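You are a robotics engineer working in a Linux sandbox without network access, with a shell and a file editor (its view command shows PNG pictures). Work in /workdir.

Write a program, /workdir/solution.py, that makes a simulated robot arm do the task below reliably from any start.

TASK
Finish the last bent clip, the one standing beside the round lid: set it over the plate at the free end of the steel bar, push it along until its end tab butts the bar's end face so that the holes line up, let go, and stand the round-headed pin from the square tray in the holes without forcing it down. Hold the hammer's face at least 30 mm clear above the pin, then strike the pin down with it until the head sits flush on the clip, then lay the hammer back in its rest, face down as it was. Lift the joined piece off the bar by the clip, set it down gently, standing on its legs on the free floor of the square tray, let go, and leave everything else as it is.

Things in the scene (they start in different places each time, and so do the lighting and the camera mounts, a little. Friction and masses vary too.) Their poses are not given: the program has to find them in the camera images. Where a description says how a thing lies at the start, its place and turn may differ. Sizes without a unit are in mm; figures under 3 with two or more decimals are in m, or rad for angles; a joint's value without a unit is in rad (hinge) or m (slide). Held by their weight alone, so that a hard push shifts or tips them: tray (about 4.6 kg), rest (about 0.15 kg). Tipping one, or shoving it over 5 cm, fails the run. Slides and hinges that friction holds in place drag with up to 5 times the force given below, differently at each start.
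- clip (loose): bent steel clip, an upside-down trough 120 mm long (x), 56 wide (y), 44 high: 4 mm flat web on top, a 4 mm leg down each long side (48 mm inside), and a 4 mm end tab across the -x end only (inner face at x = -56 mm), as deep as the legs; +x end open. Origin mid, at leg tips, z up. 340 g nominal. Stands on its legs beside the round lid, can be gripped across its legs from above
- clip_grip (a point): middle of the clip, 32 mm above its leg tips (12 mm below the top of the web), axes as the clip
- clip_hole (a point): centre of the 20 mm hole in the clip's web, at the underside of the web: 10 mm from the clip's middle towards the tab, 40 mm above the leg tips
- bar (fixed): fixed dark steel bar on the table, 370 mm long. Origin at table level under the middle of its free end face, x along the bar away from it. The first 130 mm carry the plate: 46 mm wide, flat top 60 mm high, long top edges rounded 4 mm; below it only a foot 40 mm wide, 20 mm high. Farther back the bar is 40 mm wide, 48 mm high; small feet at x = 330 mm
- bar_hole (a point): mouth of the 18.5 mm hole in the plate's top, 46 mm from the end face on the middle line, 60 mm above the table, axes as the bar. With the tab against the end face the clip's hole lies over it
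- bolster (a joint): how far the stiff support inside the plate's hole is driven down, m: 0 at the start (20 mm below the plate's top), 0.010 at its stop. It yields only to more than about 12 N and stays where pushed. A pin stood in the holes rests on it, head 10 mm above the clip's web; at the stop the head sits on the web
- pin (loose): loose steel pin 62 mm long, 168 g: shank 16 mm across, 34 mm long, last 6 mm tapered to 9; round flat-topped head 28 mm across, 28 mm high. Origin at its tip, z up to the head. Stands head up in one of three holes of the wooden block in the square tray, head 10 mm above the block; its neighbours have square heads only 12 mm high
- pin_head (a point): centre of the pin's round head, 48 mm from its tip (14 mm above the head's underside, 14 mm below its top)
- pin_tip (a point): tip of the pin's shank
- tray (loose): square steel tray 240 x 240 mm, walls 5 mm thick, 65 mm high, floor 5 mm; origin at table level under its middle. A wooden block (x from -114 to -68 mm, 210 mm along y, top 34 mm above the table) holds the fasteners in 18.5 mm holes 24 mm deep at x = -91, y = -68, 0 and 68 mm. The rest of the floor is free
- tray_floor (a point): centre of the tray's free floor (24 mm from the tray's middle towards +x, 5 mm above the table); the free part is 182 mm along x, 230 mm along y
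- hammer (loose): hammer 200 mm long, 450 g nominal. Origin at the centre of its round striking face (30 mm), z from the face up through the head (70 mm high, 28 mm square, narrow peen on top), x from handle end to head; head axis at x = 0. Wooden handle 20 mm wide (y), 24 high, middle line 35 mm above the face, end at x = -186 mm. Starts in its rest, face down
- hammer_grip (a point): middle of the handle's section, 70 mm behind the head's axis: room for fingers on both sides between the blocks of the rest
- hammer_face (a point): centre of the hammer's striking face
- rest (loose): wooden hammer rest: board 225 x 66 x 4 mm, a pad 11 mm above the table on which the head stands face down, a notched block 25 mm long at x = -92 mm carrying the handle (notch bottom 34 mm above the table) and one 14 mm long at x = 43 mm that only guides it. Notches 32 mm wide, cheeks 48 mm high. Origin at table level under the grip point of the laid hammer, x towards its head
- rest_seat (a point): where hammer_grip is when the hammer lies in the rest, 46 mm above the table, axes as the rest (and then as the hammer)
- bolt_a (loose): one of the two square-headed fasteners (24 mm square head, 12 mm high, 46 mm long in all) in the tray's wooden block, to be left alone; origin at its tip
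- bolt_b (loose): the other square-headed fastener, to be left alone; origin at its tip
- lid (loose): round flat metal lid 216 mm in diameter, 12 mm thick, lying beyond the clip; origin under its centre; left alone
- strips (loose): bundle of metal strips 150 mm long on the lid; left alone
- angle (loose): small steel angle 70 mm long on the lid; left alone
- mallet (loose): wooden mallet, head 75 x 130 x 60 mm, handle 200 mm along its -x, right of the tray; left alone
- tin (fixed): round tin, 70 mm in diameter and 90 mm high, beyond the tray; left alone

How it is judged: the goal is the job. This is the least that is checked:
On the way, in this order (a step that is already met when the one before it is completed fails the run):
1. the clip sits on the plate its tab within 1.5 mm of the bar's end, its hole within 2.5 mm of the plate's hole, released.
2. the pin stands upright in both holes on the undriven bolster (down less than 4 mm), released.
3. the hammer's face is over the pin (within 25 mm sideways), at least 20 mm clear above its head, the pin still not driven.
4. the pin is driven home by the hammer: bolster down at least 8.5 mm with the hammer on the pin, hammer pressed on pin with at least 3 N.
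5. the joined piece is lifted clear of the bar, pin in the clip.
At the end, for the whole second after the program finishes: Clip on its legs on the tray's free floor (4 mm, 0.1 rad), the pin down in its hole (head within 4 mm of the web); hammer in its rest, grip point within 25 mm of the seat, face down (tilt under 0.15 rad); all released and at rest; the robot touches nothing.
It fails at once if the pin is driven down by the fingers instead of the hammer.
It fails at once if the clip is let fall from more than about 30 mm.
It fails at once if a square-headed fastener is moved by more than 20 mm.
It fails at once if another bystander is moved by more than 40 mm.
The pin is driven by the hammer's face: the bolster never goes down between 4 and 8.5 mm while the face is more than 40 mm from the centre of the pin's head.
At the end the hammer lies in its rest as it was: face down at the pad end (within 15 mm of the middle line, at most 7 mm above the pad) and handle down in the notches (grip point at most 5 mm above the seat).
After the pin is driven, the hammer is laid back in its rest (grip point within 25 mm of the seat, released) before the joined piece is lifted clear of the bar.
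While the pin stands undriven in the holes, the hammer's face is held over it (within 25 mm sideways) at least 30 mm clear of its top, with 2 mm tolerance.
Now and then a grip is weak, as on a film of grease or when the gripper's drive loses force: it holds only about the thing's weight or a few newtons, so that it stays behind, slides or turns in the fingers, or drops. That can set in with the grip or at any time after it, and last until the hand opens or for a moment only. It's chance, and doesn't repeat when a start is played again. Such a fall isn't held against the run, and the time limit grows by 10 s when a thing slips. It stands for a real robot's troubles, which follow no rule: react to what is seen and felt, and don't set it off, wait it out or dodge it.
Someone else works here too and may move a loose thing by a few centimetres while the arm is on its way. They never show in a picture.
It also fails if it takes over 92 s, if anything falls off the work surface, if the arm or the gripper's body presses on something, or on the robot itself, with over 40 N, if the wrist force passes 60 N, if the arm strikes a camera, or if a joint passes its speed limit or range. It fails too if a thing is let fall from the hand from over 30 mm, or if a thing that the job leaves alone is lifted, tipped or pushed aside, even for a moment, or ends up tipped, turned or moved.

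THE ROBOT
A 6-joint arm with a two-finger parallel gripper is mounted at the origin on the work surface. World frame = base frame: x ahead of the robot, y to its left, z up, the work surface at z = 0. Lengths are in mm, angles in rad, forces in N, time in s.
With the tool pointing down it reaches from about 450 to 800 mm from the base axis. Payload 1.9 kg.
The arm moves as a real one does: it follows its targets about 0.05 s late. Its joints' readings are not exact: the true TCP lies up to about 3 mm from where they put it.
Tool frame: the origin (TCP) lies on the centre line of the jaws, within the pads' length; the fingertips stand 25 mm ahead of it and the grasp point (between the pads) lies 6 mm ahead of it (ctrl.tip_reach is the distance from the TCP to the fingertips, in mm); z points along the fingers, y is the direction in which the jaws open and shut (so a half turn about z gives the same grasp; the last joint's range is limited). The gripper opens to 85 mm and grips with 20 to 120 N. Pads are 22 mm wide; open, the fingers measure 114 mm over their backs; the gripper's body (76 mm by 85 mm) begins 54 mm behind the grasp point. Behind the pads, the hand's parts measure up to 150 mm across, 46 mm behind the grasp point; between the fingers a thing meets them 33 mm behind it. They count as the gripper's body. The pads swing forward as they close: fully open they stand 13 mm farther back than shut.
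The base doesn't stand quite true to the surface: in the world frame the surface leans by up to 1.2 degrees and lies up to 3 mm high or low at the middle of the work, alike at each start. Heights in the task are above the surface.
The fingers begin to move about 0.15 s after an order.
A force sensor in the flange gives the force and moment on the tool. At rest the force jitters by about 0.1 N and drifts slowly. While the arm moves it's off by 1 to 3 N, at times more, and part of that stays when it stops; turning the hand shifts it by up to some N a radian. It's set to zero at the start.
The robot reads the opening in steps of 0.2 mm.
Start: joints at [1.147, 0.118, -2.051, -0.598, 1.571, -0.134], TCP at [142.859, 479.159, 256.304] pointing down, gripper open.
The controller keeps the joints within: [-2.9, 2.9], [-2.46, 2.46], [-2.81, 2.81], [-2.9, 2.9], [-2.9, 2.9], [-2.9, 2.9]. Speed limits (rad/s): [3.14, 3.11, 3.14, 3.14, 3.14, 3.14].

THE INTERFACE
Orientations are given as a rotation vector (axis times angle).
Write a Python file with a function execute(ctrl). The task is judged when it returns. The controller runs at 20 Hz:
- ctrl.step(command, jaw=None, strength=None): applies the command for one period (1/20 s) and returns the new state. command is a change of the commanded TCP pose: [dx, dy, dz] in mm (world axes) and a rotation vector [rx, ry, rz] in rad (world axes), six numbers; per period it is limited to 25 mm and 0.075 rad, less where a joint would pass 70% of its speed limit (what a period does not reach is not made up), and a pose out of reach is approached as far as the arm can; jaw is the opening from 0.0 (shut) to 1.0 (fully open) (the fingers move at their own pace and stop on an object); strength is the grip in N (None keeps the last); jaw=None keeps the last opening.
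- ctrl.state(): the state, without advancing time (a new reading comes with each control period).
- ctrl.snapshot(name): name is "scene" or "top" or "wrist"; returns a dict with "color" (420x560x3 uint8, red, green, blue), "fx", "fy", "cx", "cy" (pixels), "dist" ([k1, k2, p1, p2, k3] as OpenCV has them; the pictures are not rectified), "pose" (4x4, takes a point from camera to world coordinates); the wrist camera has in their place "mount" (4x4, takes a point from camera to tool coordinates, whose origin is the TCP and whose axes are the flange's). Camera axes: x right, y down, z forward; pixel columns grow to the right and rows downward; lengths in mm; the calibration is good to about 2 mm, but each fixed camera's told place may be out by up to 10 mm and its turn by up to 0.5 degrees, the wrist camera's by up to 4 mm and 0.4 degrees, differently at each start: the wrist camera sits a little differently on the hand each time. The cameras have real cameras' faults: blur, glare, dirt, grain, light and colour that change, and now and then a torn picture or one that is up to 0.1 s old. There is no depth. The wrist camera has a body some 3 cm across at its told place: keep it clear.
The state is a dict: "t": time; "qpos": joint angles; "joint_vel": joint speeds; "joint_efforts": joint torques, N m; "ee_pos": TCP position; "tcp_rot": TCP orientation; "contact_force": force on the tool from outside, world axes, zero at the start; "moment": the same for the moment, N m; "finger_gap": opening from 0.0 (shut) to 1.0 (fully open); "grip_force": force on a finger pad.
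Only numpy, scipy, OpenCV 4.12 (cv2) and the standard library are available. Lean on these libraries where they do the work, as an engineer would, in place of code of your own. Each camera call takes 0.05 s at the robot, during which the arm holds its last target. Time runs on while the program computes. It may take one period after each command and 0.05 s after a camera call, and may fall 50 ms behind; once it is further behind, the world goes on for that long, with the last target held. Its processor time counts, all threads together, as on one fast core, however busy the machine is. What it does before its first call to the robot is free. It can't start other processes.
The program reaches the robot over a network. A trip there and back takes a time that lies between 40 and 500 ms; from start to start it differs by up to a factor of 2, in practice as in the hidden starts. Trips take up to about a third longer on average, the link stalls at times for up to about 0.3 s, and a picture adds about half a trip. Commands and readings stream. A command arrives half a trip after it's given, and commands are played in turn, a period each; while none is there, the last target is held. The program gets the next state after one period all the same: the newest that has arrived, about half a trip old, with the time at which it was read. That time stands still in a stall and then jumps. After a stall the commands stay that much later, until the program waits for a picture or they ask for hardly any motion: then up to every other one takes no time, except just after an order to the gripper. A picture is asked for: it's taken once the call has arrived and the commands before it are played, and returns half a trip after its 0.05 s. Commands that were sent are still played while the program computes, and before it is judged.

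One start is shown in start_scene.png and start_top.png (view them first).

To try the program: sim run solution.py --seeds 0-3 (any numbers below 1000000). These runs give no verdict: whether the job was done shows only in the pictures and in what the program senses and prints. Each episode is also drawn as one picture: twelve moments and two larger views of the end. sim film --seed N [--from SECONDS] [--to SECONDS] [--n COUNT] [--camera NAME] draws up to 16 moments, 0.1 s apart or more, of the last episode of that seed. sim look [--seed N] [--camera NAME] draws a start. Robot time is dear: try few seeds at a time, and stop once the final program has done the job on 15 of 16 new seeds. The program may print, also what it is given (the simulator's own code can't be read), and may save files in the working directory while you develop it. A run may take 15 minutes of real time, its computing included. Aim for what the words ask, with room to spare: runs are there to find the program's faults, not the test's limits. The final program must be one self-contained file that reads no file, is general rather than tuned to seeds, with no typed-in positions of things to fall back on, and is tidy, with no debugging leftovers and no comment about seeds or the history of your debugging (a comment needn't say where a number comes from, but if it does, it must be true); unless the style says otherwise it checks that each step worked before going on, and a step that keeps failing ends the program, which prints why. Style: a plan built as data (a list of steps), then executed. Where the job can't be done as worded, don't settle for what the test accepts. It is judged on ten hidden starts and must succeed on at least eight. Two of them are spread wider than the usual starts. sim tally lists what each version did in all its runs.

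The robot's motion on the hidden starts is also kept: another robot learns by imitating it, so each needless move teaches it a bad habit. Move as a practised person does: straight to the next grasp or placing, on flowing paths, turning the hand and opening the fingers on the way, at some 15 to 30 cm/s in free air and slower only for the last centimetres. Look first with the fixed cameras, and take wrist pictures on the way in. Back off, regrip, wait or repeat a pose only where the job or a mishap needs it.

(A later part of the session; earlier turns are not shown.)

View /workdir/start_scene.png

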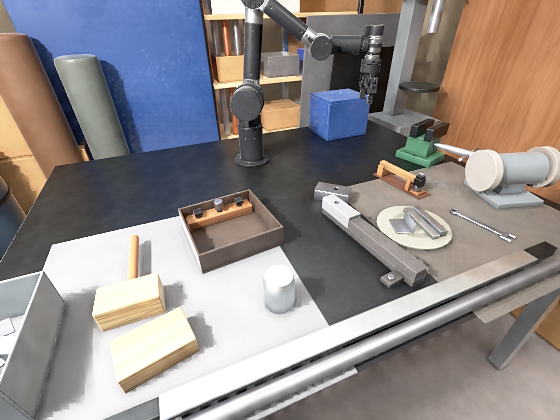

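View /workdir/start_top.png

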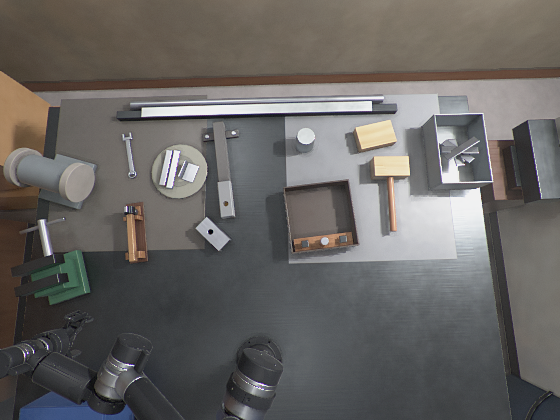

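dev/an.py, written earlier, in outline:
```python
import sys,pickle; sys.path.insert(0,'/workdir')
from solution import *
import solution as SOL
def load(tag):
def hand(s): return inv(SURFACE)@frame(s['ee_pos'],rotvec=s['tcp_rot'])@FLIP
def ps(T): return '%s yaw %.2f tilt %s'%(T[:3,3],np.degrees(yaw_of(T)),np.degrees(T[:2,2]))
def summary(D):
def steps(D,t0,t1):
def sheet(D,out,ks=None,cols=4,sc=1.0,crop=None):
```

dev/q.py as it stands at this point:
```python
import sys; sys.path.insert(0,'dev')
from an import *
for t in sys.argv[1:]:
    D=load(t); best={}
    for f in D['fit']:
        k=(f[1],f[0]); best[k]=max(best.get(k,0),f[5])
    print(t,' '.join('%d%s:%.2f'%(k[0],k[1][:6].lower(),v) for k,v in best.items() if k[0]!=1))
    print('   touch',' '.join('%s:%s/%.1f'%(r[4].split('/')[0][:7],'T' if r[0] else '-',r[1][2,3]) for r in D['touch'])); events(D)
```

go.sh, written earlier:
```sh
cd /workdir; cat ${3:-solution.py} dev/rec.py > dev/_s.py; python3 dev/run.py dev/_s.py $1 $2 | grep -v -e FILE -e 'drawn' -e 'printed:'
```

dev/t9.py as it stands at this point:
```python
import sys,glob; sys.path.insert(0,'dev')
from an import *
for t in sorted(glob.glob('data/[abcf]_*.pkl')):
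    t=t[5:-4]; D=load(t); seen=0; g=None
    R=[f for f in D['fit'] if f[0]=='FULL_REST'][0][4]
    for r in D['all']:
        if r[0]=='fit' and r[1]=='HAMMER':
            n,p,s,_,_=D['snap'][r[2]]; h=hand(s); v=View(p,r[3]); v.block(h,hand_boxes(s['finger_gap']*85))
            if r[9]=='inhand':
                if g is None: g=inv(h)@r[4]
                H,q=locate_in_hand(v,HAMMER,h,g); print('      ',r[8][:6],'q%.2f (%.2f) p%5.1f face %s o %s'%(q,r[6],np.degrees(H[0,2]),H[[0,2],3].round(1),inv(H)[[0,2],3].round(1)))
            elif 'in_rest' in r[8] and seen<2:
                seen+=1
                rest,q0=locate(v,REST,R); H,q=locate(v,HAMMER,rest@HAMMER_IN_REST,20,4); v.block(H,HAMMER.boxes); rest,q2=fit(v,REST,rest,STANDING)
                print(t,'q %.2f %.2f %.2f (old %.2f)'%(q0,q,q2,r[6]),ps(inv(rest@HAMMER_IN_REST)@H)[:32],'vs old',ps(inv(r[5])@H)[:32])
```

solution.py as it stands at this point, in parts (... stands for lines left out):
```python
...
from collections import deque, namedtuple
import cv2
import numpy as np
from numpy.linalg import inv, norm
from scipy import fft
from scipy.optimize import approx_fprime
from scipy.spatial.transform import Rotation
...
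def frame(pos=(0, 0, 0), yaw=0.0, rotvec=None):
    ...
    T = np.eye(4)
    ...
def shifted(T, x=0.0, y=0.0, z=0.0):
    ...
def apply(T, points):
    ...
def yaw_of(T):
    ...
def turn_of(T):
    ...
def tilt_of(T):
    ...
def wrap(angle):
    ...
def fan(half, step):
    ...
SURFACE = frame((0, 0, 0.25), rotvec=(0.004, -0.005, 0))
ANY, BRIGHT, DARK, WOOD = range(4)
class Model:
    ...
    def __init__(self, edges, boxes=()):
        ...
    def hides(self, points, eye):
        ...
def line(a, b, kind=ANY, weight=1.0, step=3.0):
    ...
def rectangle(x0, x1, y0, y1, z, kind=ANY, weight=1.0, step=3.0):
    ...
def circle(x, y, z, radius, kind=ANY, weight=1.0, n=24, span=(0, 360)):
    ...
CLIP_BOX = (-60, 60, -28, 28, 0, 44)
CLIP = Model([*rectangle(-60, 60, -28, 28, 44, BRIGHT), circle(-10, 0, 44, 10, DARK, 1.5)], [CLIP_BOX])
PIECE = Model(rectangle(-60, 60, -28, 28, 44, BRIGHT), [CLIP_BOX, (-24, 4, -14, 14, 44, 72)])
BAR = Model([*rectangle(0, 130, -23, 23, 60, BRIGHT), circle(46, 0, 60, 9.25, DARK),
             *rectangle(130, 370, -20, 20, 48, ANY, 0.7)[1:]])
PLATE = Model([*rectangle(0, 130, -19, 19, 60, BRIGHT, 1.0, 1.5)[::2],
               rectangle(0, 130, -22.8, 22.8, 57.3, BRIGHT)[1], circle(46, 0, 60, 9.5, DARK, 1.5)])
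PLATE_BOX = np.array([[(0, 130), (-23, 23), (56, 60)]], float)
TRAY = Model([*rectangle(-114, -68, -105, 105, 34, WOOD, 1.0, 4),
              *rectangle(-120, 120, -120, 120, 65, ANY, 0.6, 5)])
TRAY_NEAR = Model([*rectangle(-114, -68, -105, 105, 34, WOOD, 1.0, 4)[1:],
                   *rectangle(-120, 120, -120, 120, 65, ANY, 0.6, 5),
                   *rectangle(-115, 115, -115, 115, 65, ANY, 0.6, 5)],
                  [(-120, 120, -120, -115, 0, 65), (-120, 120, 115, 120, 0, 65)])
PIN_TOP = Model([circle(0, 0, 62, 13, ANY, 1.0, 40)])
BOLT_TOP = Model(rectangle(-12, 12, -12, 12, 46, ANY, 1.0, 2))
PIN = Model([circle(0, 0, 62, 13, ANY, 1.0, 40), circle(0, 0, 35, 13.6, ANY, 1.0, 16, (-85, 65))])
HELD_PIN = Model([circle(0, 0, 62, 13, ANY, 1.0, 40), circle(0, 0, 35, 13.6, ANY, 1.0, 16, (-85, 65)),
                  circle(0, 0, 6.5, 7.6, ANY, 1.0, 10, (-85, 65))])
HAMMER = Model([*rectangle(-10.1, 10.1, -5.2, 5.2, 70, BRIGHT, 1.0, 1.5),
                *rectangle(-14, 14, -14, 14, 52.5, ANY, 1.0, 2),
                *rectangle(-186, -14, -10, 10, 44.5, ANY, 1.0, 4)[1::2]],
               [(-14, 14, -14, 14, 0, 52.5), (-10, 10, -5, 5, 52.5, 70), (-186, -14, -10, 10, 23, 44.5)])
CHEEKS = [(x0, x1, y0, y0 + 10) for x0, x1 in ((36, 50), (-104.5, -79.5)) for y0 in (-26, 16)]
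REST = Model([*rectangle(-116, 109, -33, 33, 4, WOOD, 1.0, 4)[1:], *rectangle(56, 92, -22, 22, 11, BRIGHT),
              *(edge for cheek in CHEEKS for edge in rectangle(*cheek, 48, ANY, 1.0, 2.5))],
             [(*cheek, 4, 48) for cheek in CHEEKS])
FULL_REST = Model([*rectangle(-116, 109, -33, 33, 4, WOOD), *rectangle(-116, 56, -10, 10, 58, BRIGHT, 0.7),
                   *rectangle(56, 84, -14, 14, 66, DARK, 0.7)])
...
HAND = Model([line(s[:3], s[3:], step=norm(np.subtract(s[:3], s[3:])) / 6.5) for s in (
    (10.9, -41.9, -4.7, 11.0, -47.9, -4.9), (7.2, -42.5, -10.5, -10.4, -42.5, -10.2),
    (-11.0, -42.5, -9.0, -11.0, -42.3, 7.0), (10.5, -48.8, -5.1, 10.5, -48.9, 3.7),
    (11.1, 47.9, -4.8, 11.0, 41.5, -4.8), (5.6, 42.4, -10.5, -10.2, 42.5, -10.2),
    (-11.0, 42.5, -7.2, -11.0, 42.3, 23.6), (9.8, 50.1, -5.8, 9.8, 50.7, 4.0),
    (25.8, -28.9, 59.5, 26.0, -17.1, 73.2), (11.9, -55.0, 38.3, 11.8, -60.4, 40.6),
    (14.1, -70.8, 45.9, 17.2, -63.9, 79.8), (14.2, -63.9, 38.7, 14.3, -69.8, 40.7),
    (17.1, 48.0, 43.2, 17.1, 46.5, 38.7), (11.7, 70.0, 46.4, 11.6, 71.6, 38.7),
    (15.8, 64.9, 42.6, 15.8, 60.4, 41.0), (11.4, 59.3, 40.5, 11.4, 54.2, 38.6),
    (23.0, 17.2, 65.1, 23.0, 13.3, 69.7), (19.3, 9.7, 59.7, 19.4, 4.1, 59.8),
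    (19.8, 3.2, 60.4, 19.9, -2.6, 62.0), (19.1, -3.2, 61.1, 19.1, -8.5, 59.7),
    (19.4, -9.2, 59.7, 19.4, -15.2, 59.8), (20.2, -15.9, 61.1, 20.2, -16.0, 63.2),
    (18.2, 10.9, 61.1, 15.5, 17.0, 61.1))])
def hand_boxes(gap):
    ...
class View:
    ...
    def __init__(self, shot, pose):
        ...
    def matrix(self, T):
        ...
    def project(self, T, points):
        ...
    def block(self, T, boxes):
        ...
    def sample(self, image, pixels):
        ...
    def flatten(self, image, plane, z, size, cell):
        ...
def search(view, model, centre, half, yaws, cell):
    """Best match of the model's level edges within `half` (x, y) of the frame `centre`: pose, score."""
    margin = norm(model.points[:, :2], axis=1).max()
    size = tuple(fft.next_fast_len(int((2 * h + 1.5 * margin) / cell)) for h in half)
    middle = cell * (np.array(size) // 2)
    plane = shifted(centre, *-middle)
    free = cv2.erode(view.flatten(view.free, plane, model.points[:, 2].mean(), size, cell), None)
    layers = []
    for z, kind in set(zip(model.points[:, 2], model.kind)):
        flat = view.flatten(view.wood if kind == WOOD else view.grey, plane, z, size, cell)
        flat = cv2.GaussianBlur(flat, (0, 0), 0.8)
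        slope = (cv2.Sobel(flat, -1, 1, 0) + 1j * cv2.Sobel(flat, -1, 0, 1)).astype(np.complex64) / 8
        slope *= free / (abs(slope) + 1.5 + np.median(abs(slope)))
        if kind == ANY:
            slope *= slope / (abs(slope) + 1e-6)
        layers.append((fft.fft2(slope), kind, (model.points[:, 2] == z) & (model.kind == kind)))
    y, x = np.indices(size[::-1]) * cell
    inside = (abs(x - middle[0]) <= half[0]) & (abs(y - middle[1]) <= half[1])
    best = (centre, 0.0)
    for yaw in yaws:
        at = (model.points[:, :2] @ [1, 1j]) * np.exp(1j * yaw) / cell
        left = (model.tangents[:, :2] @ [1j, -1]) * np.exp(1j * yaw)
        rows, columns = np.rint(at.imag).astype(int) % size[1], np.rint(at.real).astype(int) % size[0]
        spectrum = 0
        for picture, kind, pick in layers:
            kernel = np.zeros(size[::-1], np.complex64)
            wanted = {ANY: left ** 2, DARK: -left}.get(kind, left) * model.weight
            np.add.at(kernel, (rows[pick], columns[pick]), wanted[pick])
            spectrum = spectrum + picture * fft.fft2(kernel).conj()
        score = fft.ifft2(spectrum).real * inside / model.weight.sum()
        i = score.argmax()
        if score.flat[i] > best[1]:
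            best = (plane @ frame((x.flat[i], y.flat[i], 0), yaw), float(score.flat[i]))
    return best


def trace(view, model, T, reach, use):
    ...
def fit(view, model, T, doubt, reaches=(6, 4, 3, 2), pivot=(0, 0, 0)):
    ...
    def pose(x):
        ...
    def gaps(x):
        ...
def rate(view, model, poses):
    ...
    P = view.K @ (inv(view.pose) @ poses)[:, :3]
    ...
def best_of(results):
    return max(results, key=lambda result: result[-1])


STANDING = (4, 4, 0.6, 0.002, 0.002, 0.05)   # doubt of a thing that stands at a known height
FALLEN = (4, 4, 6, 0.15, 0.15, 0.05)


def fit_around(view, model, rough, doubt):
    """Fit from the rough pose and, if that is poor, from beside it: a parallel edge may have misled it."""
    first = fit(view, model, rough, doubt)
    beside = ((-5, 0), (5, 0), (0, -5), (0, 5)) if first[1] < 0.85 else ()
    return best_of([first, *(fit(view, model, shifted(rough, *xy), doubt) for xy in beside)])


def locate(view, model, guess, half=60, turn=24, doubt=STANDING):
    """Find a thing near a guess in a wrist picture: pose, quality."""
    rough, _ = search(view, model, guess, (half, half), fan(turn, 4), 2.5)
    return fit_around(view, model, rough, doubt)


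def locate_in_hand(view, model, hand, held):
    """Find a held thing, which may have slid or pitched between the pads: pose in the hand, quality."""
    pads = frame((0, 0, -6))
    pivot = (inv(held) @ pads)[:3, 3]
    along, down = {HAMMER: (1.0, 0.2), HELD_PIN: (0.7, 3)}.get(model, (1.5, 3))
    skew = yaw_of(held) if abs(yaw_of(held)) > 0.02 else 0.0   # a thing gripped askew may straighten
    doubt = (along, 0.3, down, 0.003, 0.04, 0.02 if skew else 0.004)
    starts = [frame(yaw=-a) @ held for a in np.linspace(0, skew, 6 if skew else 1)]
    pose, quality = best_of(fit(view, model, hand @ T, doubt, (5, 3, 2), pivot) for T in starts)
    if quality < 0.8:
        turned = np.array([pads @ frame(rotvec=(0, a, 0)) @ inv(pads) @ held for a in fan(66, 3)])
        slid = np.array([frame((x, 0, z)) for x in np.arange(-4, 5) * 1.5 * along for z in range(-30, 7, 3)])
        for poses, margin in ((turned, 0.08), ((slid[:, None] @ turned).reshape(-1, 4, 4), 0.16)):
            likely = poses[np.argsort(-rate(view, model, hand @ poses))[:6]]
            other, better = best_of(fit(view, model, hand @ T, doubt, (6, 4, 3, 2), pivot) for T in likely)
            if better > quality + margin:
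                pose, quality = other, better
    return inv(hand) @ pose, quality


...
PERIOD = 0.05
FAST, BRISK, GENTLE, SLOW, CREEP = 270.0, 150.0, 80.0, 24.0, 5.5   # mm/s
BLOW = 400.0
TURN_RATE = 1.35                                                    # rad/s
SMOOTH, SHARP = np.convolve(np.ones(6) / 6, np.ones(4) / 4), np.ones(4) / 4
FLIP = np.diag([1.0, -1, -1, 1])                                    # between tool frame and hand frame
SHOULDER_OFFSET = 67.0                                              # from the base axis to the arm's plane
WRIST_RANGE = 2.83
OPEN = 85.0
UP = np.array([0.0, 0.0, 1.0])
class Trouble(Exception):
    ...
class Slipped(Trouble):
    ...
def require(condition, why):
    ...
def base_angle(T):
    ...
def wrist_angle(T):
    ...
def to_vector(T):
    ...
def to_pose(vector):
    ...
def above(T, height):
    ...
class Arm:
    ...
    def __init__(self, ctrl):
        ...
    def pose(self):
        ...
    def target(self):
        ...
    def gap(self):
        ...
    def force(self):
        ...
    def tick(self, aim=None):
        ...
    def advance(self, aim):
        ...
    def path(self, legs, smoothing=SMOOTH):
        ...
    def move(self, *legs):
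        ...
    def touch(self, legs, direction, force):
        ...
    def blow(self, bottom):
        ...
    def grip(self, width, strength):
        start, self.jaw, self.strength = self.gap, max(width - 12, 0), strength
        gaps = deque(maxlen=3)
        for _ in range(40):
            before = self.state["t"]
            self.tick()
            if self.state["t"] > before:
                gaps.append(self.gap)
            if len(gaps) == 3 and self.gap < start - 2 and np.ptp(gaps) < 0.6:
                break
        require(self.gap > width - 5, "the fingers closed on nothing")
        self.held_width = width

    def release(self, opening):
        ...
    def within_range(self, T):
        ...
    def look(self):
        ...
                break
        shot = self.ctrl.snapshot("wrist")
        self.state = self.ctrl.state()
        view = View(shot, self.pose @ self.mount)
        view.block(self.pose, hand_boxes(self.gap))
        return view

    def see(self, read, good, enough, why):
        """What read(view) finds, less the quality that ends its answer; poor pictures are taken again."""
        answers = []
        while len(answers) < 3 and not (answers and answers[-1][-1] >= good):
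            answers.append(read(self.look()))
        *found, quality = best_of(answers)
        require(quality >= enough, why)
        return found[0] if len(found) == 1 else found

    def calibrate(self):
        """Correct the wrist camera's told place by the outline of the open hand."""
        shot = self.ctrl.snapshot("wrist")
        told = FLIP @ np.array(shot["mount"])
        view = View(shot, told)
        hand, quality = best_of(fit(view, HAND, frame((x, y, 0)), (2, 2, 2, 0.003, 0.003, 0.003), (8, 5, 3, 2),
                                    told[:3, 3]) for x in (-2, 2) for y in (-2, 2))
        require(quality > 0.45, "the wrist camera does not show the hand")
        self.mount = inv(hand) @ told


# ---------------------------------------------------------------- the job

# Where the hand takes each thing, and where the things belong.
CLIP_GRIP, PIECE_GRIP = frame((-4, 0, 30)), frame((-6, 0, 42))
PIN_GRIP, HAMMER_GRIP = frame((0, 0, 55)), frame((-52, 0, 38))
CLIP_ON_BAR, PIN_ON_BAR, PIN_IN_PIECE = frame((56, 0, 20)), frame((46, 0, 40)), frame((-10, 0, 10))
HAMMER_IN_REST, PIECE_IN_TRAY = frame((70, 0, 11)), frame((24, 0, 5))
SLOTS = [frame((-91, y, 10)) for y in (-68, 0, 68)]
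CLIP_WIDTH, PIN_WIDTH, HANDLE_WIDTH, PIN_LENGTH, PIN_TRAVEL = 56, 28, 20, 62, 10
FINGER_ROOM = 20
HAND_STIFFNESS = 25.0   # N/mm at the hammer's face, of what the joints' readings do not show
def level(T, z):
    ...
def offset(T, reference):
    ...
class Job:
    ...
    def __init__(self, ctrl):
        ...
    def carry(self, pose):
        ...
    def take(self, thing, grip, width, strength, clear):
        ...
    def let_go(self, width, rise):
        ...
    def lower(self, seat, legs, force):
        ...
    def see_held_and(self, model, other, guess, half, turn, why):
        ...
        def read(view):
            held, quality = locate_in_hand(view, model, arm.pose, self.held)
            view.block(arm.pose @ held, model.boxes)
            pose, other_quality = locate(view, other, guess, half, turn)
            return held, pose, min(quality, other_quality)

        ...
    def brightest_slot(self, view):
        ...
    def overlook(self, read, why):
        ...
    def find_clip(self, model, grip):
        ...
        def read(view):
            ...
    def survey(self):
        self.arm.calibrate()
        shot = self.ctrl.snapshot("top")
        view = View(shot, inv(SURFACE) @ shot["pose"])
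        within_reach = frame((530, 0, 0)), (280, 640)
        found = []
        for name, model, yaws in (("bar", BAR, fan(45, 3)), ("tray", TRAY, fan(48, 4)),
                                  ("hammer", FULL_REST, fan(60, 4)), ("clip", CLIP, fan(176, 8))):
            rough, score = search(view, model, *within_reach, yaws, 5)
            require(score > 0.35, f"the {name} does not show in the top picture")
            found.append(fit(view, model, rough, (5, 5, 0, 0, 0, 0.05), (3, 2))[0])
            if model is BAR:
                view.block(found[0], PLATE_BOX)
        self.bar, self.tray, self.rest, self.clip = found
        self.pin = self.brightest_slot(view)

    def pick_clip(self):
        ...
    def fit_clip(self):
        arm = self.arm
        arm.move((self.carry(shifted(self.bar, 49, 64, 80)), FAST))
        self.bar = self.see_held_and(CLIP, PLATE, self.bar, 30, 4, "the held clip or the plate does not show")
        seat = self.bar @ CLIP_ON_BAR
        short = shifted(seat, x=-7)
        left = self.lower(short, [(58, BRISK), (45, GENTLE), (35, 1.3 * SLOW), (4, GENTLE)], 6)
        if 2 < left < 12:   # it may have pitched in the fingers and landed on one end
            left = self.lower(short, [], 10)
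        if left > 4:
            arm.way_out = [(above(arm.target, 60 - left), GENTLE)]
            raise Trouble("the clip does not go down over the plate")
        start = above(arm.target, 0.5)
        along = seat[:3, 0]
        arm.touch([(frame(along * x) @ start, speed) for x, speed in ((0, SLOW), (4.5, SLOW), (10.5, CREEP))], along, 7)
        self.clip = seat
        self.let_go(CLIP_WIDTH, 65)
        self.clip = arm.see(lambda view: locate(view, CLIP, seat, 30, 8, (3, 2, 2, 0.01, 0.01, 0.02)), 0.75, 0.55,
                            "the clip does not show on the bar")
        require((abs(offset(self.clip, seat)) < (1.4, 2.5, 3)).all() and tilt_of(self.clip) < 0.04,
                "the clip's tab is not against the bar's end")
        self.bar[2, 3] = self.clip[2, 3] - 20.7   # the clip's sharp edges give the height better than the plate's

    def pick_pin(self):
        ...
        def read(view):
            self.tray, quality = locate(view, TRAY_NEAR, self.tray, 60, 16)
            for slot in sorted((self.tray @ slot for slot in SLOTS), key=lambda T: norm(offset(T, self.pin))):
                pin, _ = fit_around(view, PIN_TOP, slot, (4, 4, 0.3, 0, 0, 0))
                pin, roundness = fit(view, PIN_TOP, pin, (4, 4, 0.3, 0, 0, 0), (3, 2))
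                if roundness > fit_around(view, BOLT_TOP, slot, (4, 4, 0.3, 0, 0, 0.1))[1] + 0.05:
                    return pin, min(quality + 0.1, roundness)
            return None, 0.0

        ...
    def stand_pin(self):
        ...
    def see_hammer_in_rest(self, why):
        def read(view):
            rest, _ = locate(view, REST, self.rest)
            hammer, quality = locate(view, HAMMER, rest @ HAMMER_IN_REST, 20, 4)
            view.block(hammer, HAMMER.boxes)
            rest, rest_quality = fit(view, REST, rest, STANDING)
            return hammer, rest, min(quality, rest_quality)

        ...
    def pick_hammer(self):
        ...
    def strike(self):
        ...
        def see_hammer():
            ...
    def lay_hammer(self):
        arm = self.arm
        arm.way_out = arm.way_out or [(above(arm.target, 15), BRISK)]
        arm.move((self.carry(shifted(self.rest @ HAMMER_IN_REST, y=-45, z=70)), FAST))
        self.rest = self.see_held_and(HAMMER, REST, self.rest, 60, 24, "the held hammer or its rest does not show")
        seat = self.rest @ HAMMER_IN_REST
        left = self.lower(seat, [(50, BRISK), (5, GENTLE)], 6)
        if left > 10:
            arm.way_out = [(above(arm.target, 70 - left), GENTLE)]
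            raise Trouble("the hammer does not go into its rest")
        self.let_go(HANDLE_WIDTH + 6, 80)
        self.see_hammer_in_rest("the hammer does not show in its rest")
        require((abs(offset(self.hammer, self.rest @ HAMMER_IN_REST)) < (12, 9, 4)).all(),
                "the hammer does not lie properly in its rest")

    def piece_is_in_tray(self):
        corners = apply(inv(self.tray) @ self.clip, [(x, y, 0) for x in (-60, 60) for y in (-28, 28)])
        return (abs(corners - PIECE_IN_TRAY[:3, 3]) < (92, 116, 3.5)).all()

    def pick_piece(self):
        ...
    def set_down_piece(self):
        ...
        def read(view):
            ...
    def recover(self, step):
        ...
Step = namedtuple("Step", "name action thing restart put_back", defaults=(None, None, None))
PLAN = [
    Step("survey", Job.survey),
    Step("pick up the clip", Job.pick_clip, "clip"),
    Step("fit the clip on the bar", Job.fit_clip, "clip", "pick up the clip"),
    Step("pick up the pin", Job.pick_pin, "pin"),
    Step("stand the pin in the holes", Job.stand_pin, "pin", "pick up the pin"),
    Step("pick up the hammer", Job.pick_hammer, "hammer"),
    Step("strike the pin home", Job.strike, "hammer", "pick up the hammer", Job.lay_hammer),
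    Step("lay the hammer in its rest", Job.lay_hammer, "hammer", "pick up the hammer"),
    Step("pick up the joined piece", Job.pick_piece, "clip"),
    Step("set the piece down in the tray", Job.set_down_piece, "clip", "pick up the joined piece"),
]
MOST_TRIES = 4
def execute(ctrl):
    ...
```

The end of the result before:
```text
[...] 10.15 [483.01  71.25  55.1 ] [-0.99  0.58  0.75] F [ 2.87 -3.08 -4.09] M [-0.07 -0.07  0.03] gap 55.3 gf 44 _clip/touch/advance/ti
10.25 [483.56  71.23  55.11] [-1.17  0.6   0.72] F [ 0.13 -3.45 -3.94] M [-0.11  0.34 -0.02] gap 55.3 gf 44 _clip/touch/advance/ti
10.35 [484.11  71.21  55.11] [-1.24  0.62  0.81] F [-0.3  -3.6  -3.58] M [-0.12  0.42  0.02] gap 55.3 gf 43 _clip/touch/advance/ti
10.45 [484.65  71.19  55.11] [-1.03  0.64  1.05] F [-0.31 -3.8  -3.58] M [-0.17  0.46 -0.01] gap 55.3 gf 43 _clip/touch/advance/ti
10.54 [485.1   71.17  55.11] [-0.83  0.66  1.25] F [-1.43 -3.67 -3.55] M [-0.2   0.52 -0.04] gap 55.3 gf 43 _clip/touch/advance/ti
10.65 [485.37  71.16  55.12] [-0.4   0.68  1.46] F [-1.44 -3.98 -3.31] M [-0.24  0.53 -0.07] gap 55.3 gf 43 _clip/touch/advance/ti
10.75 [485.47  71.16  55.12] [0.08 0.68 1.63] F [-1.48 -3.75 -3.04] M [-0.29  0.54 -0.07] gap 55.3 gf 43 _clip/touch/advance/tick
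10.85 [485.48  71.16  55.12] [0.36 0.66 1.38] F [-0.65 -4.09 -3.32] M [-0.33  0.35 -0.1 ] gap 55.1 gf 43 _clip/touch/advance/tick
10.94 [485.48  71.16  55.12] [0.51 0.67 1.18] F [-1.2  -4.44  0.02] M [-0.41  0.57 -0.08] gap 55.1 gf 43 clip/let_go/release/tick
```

```bash
cd /workdir && python3 - <<'EOF'
s=open('solution.py').read()
def rep(a,b):
    global s
    assert s.count(a)==1,(s.count(a),a)
    s=s.replace(a,b)
def between(a,b,new):
    global s
    i=s.index(a); j=s.index(b,i); s=s[:i]+new+s[j:]
rep('''    """Best match of the model's level edges within `half` (x, y) of the frame `centre`: pose, score."""''',
'''    """Matches (pose, score) of the model's level edges within `half` (x, y) of the frame `centre`, best first."""''')
rep("    best = (centre, 0.0)\n","    matches = []\n")
rep('''        if score.flat[i] > best[1]:
            best = (plane @ frame((x.flat[i], y.flat[i], 0), yaw), float(score.flat[i]))
    return best
''','''        matches.append((plane @ frame((x.flat[i], y.flat[i], 0), yaw), float(score.flat[i])))
    return sorted(matches, key=lambda match: -match[1])
''')
between("def fit_around","def locate_in_hand",'''def fit_any(view, model, starts, doubt):
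    """Fit from each start until one fits well; then try beside the best, as a parallel edge may have misled it."""
    fits = []
    for T in starts:
        fits.append(fit(view, model, T, doubt))
        if fits[-1][1] > 0.88:
            return fits[-1]
    best = best_of(fits)
    beside = [shifted(best[0], *xy) for xy in ((-5, 0), (5, 0), (0, -5), (0, 5))]
    return best_of([best, *(fit(view, model, T, doubt, (3, 2)) for T in beside)])


def locate(view, model, guess, half=60, turn=24, doubt=STANDING):
    """Find a thing near a guess in a wrist picture: pose, quality."""
    matches = [T for T, _ in search(view, model, guess, (half, half), fan(turn, 4), 2.5)]
    return fit_any(view, model, [matches[0], guess, *matches[1:3]], doubt)


''')
rep("rough, score = search(view, model, *within_reach, yaws, 5)","rough, score = search(view, model, *within_reach, yaws, 5)[0]")
rep("fit_around(view, PIN_TOP, slot,","fit_any(view, PIN_TOP, [slot],")
rep("fit_around(view, BOLT_TOP, slot,","fit_any(view, BOLT_TOP, [slot],")
rep('''        start, self.jaw, self.strength = self.gap, max(width - 12, 0), strength
        gaps''','''        start, self.jaw, self.strength = self.gap, width + 2, strength
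        for _ in range(3):   # slow the pads before they meet the thing
            self.tick()
        self.jaw = width - 12
        gaps''')
rep("self.gap < start - 2 and np.ptp(gaps) < 0.6:","self.gap < start - 2 and np.ptp(gaps) < 0.6:")
rep("locate(view, other, guess, half, turn)","locate(view, other, level(guess, 0), half, turn)")
rep("locate(view, REST, self.rest)","locate(view, REST, level(self.rest, 0))")
rep('''        corners = apply(inv(self.tray) @ self.clip, [(x, y, 0) for x in (-60, 60) for y in (-28, 28)])
        return (abs(corners - PIECE_IN_TRAY[:3, 3]) < (92, 116, 3.5)).all()''','''        corners = apply(inv(level(self.tray, 0)) @ self.clip, [(x, y, 0) for x in (-60, 60) for y in (-28, 28)])
        return (abs(corners - PIECE_IN_TRAY[:3, 3]) < (96, 120, 7)).all() and tilt_of(self.clip) < 0.07''')
rep('''        require((abs(offset(self.clip, seat)) < (1.4, 2.5, 3)).all() and tilt_of(self.clip) < 0.04,
''','''        x, y, z = offset(self.clip, seat)
        require(-1.2 < x < 3 and abs(y) < 3 and abs(z) < 4 and tilt_of(self.clip) < 0.04,
''')
rep("(12, 9, 4)).all()","(12, 9, 4.5)).all()")
open('solution.py','w').write(s)
EOF
cat > dev/t11.py <<'EOF'
# replay every locate-type picture with a perturbed guess (someone moved it), compare with the best recorded fit
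import sys,glob,time; sys.path.insert(0,'dev')
from an import *
rng=np.random.default_rng(0); stats={}
for t in sorted(glob.glob('data/[bcdef]_*.pkl')):
    t=t[5:-4]; D=load(t); best={}
    for f in D['fit']:
        if f[1]>1 and f[8]!='inhand' and f[0] in('CLIP','PLATE','TRAY_NEAR','REST','PIECE') and f[1]<(17 if t=='f_105' else 16) and 'overlook' not in f[7]:
            k=(f[1],f[0])
            if k not in best or f[5]>=best[k][5]: best[k]=f
    for k,f in best.items():
        v=View(D['snap'][k[0]][1],f[2]); v.free=np.unpackbits(f[6]).reshape(420,560); m=getattr(SOL,k[1]); T=f[4]
        if t=='d_109' and k[0]>13 and k[1]=='TRAY_NEAR': T=best[(5,k[1])][4]
        half,turn,a,r={'PLATE':(30,4,12,.02),'TRAY_NEAR':(60,16,30,.1)}.get(k[1],(60,24,35,.25))
        for j in range(2):
            g=T@frame((*rng.uniform(-a,a,2),0),rng.uniform(-r,r))
            t0=time.process_time(); P,q=locate(v,m,g,half,turn); e=offset(P,T)
            stats.setdefault(k[1],[]).append((q,norm(e[:2]),time.process_time()-t0))
            if norm(e[:2])>1.5 or q<.7: print(t,k,f[7][:14],'q%.2f (%.2f)'%(q,f[5]),e)
for k,v in stats.items(): v=np.array(v); print(k,len(v),'minq %.2f'%v[:,0].min(),'maxerr %.1f'%v[:,1].max(),'cpu %.3f'%v[:,2].mean())
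EOF
python3 dev/t11.py
```

```text
b_11 (14, 'TRAY_NEAR') set_down_piece q0.61 (0.69) [-5.42  1.48  2.49]
b_5 (3, 'CLIP') fit_clip/see_h q0.16 (0.90) [40.88 34.49  0.04]
b_5 (3, 'CLIP') fit_clip/see_h q0.17 (0.90) [ 78.65 -12.44  -0.08]
b_5 (14, 'PIECE') set_down_piece q0.19 (0.80) [ 11.43 -22.19   0.02]
b_6 (3, 'CLIP') fit_clip/see_h q0.47 (0.44) [-0.02  0.07 -0.05]
b_6 (3, 'CLIP') fit_clip/see_h q0.48 (0.44) [-0.02  0.1  -0.13]
b_6 (4, 'CLIP') fit_clip/see_h q0.48 (0.46) [-0.03  0.1  -0.16]
b_6 (4, 'CLIP') fit_clip/see_h q0.48 (0.46) [-0.04  0.1  -0.21]
c_100 (5, 'TRAY_NEAR') pick_pin/see q0.57 (0.81) [-4.8  -0.32 -0.07]
c_100 (5, 'TRAY_NEAR') pick_pin/see q0.94 (0.81) [-4.69 -0.01 -0.08]
c_101 (5, 'TRAY_NEAR') pick_pin/see q0.83 (0.90) [ 4.03  0.2  -0.28]
c_101 (15, 'TRAY_NEAR') set_down_piece q0.92 (0.86) [ 0.34 -1.98 -3.07]
c_101 (15, 'TRAY_NEAR') set_down_piece q0.81 (0.86) [-4.75 -1.92 -3.29]
c_103 (15, 'TRAY_NEAR') set_down_piece q0.84 (0.25) [-7.9  -5.48 -0.55]
c_103 (15, 'TRAY_NEAR') set_down_piece q0.85 (0.25) [-7.88 -5.48 -0.54]
d_109 (14, 'TRAY_NEAR') set_down_piece q0.60 (0.32) [15.68  0.   -1.06]
d_109 (14, 'TRAY_NEAR') set_down_piece q0.60 (0.32) [15.68  0.   -1.06]
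d_109 (15, 'TRAY_NEAR') set_down_piece q0.73 (0.32) [ 4.95 -0.13 -0.72]
f_105 (7, 'TRAY_NEAR') pick_pin/see q0.71 (0.61) [-4.33  0.07  0.39]
f_105 (7, 'TRAY_NEAR') pick_pin/see q0.71 (0.61) [-4.33  0.07  0.39]
CLIP 74 minq 0.16 maxerr 79.6 cpu 0.025
PLATE 36 minq 0.82 maxerr 0.2 cpu 0.020
TRAY_NEAR 60 minq 0.57 maxerr 15.7 cpu 0.051
REST 104 minq 0.77 maxerr 0.6 cpu 0.044
PIECE 46 minq 0.19 maxerr 25.0 cpu 0.015
```

```bash
cd /workdir && cat > dev/t12.py <<'EOF'
import sys,glob,time; sys.path.insert(0,'dev')
from an import *
rng=np.random.default_rng(0)
R=SOL.rectangle
A=Model([*R(-114,-68,-105,105,34,WOOD,1.0,4)[1:],*R(-120,120,-120,120,65,ANY,.6,5),*R(-115,115,-115,115,65,DARK,.8,5)],TRAY_NEAR.boxes)
for t in sorted(glob.glob('data/[bcdef]_*.pkl')):
    t=t[5:-4]; D=load(t); seen=set(); prev=[f for f in D['fit'] if f[0]=='TRAY'][0][4]; o=[]
    for f in D['fit']:
        if f[0]=='TRAY_NEAR' and f[7][:6] not in seen:
            seen.add(f[7][:6]); v=View(D['snap'][f[1]][1],f[2]); v.free=np.unpackbits(f[6]).reshape(420,560)
            for m in (TRAY_NEAR,A):
                P,q=locate(v,m,level(prev,0),60,16); Q,q2=locate(v,m,level(prev,0)@frame((23,-17,0),.06),60,16)
                o.append('%s q%.2f %s moved q%.2f %4.1f'%('pin' if len(seen)==1 else 'set',q,offset(P,prev).round(1),q2,norm(offset(P,Q)[:2])))
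            prev=P
    print(t.ljust(6),' | '.join(o))
EOF
python3 dev/t12.py
```

```text
b_10   pin q0.97 [ 1.5 -2.2 -0.4] moved q0.97  0.0 | pin q0.93 [ 1.5 -2.2 -0.3] moved q0.94  0.0 | set q0.94 [-0.4 -0.8 -1.2] moved q0.94  0.0 | set q0.95 [-0.4 -0.8 -1.2] moved q0.95  0.0
b_11   pin q0.90 [10.2 -4.3 -0.3] moved q0.90  0.0 | pin q0.91 [10.1 -4.3 -0.4] moved q0.91  0.0 | set q0.74 [-1.6  1.3  0.9] moved q0.64  4.9 | set q0.83 [-1.2 -0.3 -1.5] moved q0.72 13.8
b_4    pin q0.95 [ 9.2 -2.6 -0.2] moved q0.95  0.0 | pin q0.90 [ 9.  -3.7 -0.8] moved q0.90  0.0 | set q0.95 [-1.4 -0.4 -1.3] moved q0.95  0.0 | set q0.96 [-1.4 -0.4 -1.4] moved q0.96  0.0
b_5    pin q0.96 [ 2.9 -1.8 -0.6] moved q0.96  0.0 | pin q0.96 [ 2.9 -1.8 -0.6] moved q0.97  0.0 | set q0.94 [-0.1 -0.  -0.6] moved q0.94  0.0 | set q0.94 [-0.1 -0.  -0.7] moved q0.94  0.0
b_6    pin q0.75 [ 7.2  0.7 -0.9] moved q0.75  0.0 | pin q0.73 [ 7.2  0.7 -0.9] moved q0.71  0.0 | set q0.88 [-5.8  2.   3.1] moved q0.88  0.0 | set q1.00 [-5.4 -0.1 -0.4] moved q1.00  0.0
b_9    pin q0.99 [-9.4 -8.  -0.5] moved q0.99  0.0 | pin q0.99 [-9.4 -8.  -0.6] moved q0.99  0.0 | set q0.77 [-0.8  0.  -0.5] moved q0.76  0.0 | set q0.75 [-0.8  0.  -0.5] moved q0.57 16.9
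c_100  pin q0.94 [ 2.7 11.3 -1.1] moved q0.81  4.6 | pin q0.94 [ 2.7 11.4 -0.8] moved q0.79  4.6 | set q0.98 [ 0.  -0.6 -0.7] moved q0.98  0.0 | set q0.98 [ 0.  -0.6 -0.7] moved q0.98  0.0
c_101  pin q0.90 [ 1.5  0.8 -0.2] moved q0.74  4.1 | pin q0.86 [ 1.2  0.8 -0.2] moved q0.86  0.1 | set q0.95 [-1.6 -0.4 -0.9] moved q0.95  0.0 | set q0.95 [-1.6 -0.4 -1. ] moved q0.96  0.0
c_102  pin q0.99 [-8.6 -8.8 -0.7] moved q0.99  0.0 | pin q0.99 [-8.6 -8.8 -0.8] moved q0.99  0.0 | set q0.97 [-1.2 -0.9 -1.4] moved q0.85  2.1 | set q0.98 [-1.2 -0.9 -1.4] moved q0.98  0.0
c_103  pin q0.97 [ -1.3 -23.6  -1.1] moved q0.97  0.0 | pin q0.97 [ -1.4 -23.6  -1.3] moved q0.98  0.0 | set q0.83 [-0.6 -0.  -0.2] moved q0.69  5.0 | set q0.78 [-0.5  0.1 -0.3] moved q0.60 15.1
d_106  pin q0.96 [ 0.   6.5 -0.4] moved q0.96  0.0 | pin q0.96 [-0.   6.5 -0.5] moved q0.96  0.0 | set q0.87 [-0.6 -0.5 -0.3] moved q0.87  0.0 | set q0.84 [-0.6 -0.4 -0.4] moved q0.84  0.0
d_107  pin q0.74 [ 4.1  6.6 -1.4] moved q0.74  0.0 | pin q0.73 [ 0.1  6.6 -1.6] moved q0.73  3.9 | set q0.97 [-0.1 -1.   0. ] moved q0.96  0.0 | set q0.97 [-0. -1. -0.] moved q0.97  0.0
d_108  pin q0.99 [ 0.5  3.8 -0.8] moved q0.99  0.0 | pin q1.00 [ 0.4  3.8 -0.9] moved q1.00  0.0 | set q0.87 [-5.9 -0.5 -1. ] moved q0.88  0.0 | set q0.86 [-0.9 -0.5 -0.8] moved q0.86  0.0
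d_109  pin q1.00 [ 4.  12.3 -0.7] moved q1.00  0.0 | pin q1.00 [ 4.  12.3 -0.7] moved q1.00  0.0 | set q0.88 [-0.3 -0.  -0.8] moved q0.73  4.9 | set q0.89 [-0.3 -0.  -0.9] moved q0.61 16.0
f_104  pin q0.99 [ 9.1 -6.8 -0.6] moved q0.99  0.0 | pin q0.95 [ 9.1 -6.7 -0.5] moved q0.95  0.0 | set q0.92 [-0.1 -0.8 -1. ] moved q0.93  0.0 | set q0.94 [-0.1 -0.7 -1.1] moved q0.94  0.0
f_105  pin q0.71 [ -7.6 -12.6   2.7] moved q0.82  2.7 | pin q0.84 [ -8.5 -15.3  -1. ] moved q0.85  0.2
```

```bash
cd /workdir && python3 - <<'EOF'
s=open('solution.py').read()
def between(a,b,new):
    global s
    i=s.index(a); j=s.index(b,i); s=s[:i]+new+s[j:]
between("    def see(self","    def calibrate",'''    def see(self, read, good, enough, why):
        """What read(view) finds, less the quality that ends its answer; poor pictures are taken again."""
        answers = []
        for attempt in range(5):
            if attempt == 3:
                if best_of(answers)[-1] >= enough:
                    break
                here = self.target   # dirt or glare may hide it from here
                self.move((shifted(here, -15, 12, 20), BRISK))
                self.way_out = [(here, BRISK)]
            answers.append(read(self.look()))
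            if answers[-1][-1] >= good:
                break
        *found, quality = best_of(answers)
        require(quality >= enough, why)
        return found[0] if len(found) == 1 else found

''')
open('solution.py','w').write(s)
EOF
bash dev/go.sh 110-113 e; python3 dev/q.py e_110 e_111 e_112 e_113
```

```text
seed 110: ran (52.61 s, 0.62 s of it while the program computed)
  peaks (forces smoothed over 0.04 s; joint_speed as a share of its limit): {'wrist_N': 23.4, 'joint_speed': 0.53}
    5.4 s, fit the clip on the bar: it slipped out of the fingers
    blow 11.7 -1.74 0.007
    Done after 51.3 s.
seed 111: ran (49.59 s, 1.0 s of it while the program computed)
  peaks (forces smoothed over 0.04 s; joint_speed as a share of its limit): {'wrist_N': 24.11, 'joint_speed': 0.47}
    blow 9.0 -1.86 0.026
    Done after 48.3 s.
seed 112: ran (47.59 s, 0.57 s of it while the program computed)
  peaks (forces smoothed over 0.04 s; joint_speed as a share of its limit): {'wrist_N': 25.99, 'joint_speed': 0.5}
    blow 30.9 -1.28 0.019
    Done after 46.3 s.
seed 113: ran (48.18 s, 0.57 s of it while the program computed)
  peaks (forces smoothed over 0.04 s; joint_speed as a share of its limit): {'wrist_N': 18.93, 'joint_speed': 0.4}
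    blow 29.8 -0.84 0.019
    Done after 46.9 s.
4 run

e_110 0hand:0.89 2clip:0.97 3clip:0.97 4clip:0.94 4plate:0.99 5clip:0.94 6tray_n:0.99 6pin_to:0.97 6bolt_t:0.45 7held_p:0.76 8pin:0.63 9rest:0.95 9hammer:0.75 10hammer:0.76 11hammer:0.74 12hammer:0.82 12rest:0.81 13rest:0.86 13hammer:0.82 14piece:0.94 15piece:0.96 15tray_n:0.94 16piece:1.00 16pin:0.88
   touch pick_cl:-/31.3 pick_cl:-/31.8 fit_cli:T/51.9 fit_cli:T/52.3 pick_pi:-/65.5 stand_p:T/95.8 pick_ha:-/49.2 lay_ham:T/49.6 pick_pi:-/64.0 set_dow:T/48.8
  DIP t=5.0 fit_clip/move/advance/tick 24/55.5 22/55.5 19/55.5 17/55.5 14/55.5 13/55.3 19/54.8 0/49.7 0/44.2 0/44.0 0/44.0 0/44.0
  dF pick_clip:7 fit_clip:26 pick_pin:3 stand_pin:6 pick_hammer:17 strike:22 lay_hammer:11 pick_piece:25 set_down_piece:31
e_111 0hand:0.93 2clip:0.94 3clip:0.78 3plate:0.85 4clip:0.96 5tray_n:0.83 5pin_to:0.80 5bolt_t:0.50 6held_p:0.82 7pin:0.81 8rest:0.89 8hammer:0.76 9hammer:0.79 10hammer:0.76 11hammer:0.73 11rest:0.80 12rest:0.90 12hammer:0.87 13piece:0.99 14piece:0.96 14tray_n:0.95 15piece:1.00 15pin:0.81
   touch pick_cl:-/31.2 fit_cli:T/51.7 fit_cli:T/51.9 pick_pi:-/65.4 stand_p:T/95.7 pick_ha:-/49.0 lay_ham:T/51.2 pick_pi:-/63.0 set_dow:T/47.7
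  dF pick_clip:4 fit_clip:25 pick_pin:3 stand_pin:9 pick_hammer:6 strike:15 lay_hammer:11 pick_piece:18 set_down_piece:23
e_112 0hand:0.98 2clip:0.96 3clip:0.89 3plate:0.92 4clip:0.94 5tray_n:0.89 5pin_to:0.93 5bolt_t:0.44 6held_p:0.64 7pin:0.79 8rest:0.87 8hammer:0.81 9hammer:0.83 10hammer:0.84 11hammer:0.82 11rest:0.79 12rest:0.92 12hammer:0.90 13piece:0.99 14piece:0.96 14tray_n:0.96 15piece:1.00 15pin:0.67
   touch pick_cl:-/30.9 fit_cli:T/51.0 fit_cli:T/51.4 pick_pi:-/65.4 stand_p:T/95.7 pick_ha:-/48.4 lay_ham:T/50.5 pick_pi:-/63.0 set_dow:T/46.8
  dF pick_clip:4 fit_clip:20 pick_pin:3 stand_pin:12 pick_hammer:6 strike:33 lay_hammer:8 pick_piece:18 set_down_piece:23
e_113 0hand:0.91 2clip:0.99 3clip:0.94 3plate:1.00 4clip:0.94 5tray_n:0.91 5pin_to:0.93 5bolt_t:0.52 6held_p:0.73 7pin:0.80 8rest:0.90 8hammer:0.89 9hammer:0.81 10hammer:0.83 11hammer:0.90 11rest:0.84 12rest:0.92 12hammer:0.88 13piece:0.99 14piece:0.96 14tray_n:0.96 15piece:1.00 15pin:0.68
   touch pick_cl:-/30.5 fit_cli:T/50.3 fit_cli:T/50.7 pick_pi:-/64.0 stand_p:T/94.2 pick_ha:-/49.3 lay_ham:T/51.5 pick_pi:-/62.3 set_dow:T/46.9
  dF pick_clip:6 fit_clip:18 pick_pin:4 stand_pin:9 pick_hammer:5 strike:32 lay_hammer:9 pick_piece:29 set_down_piece:34
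```

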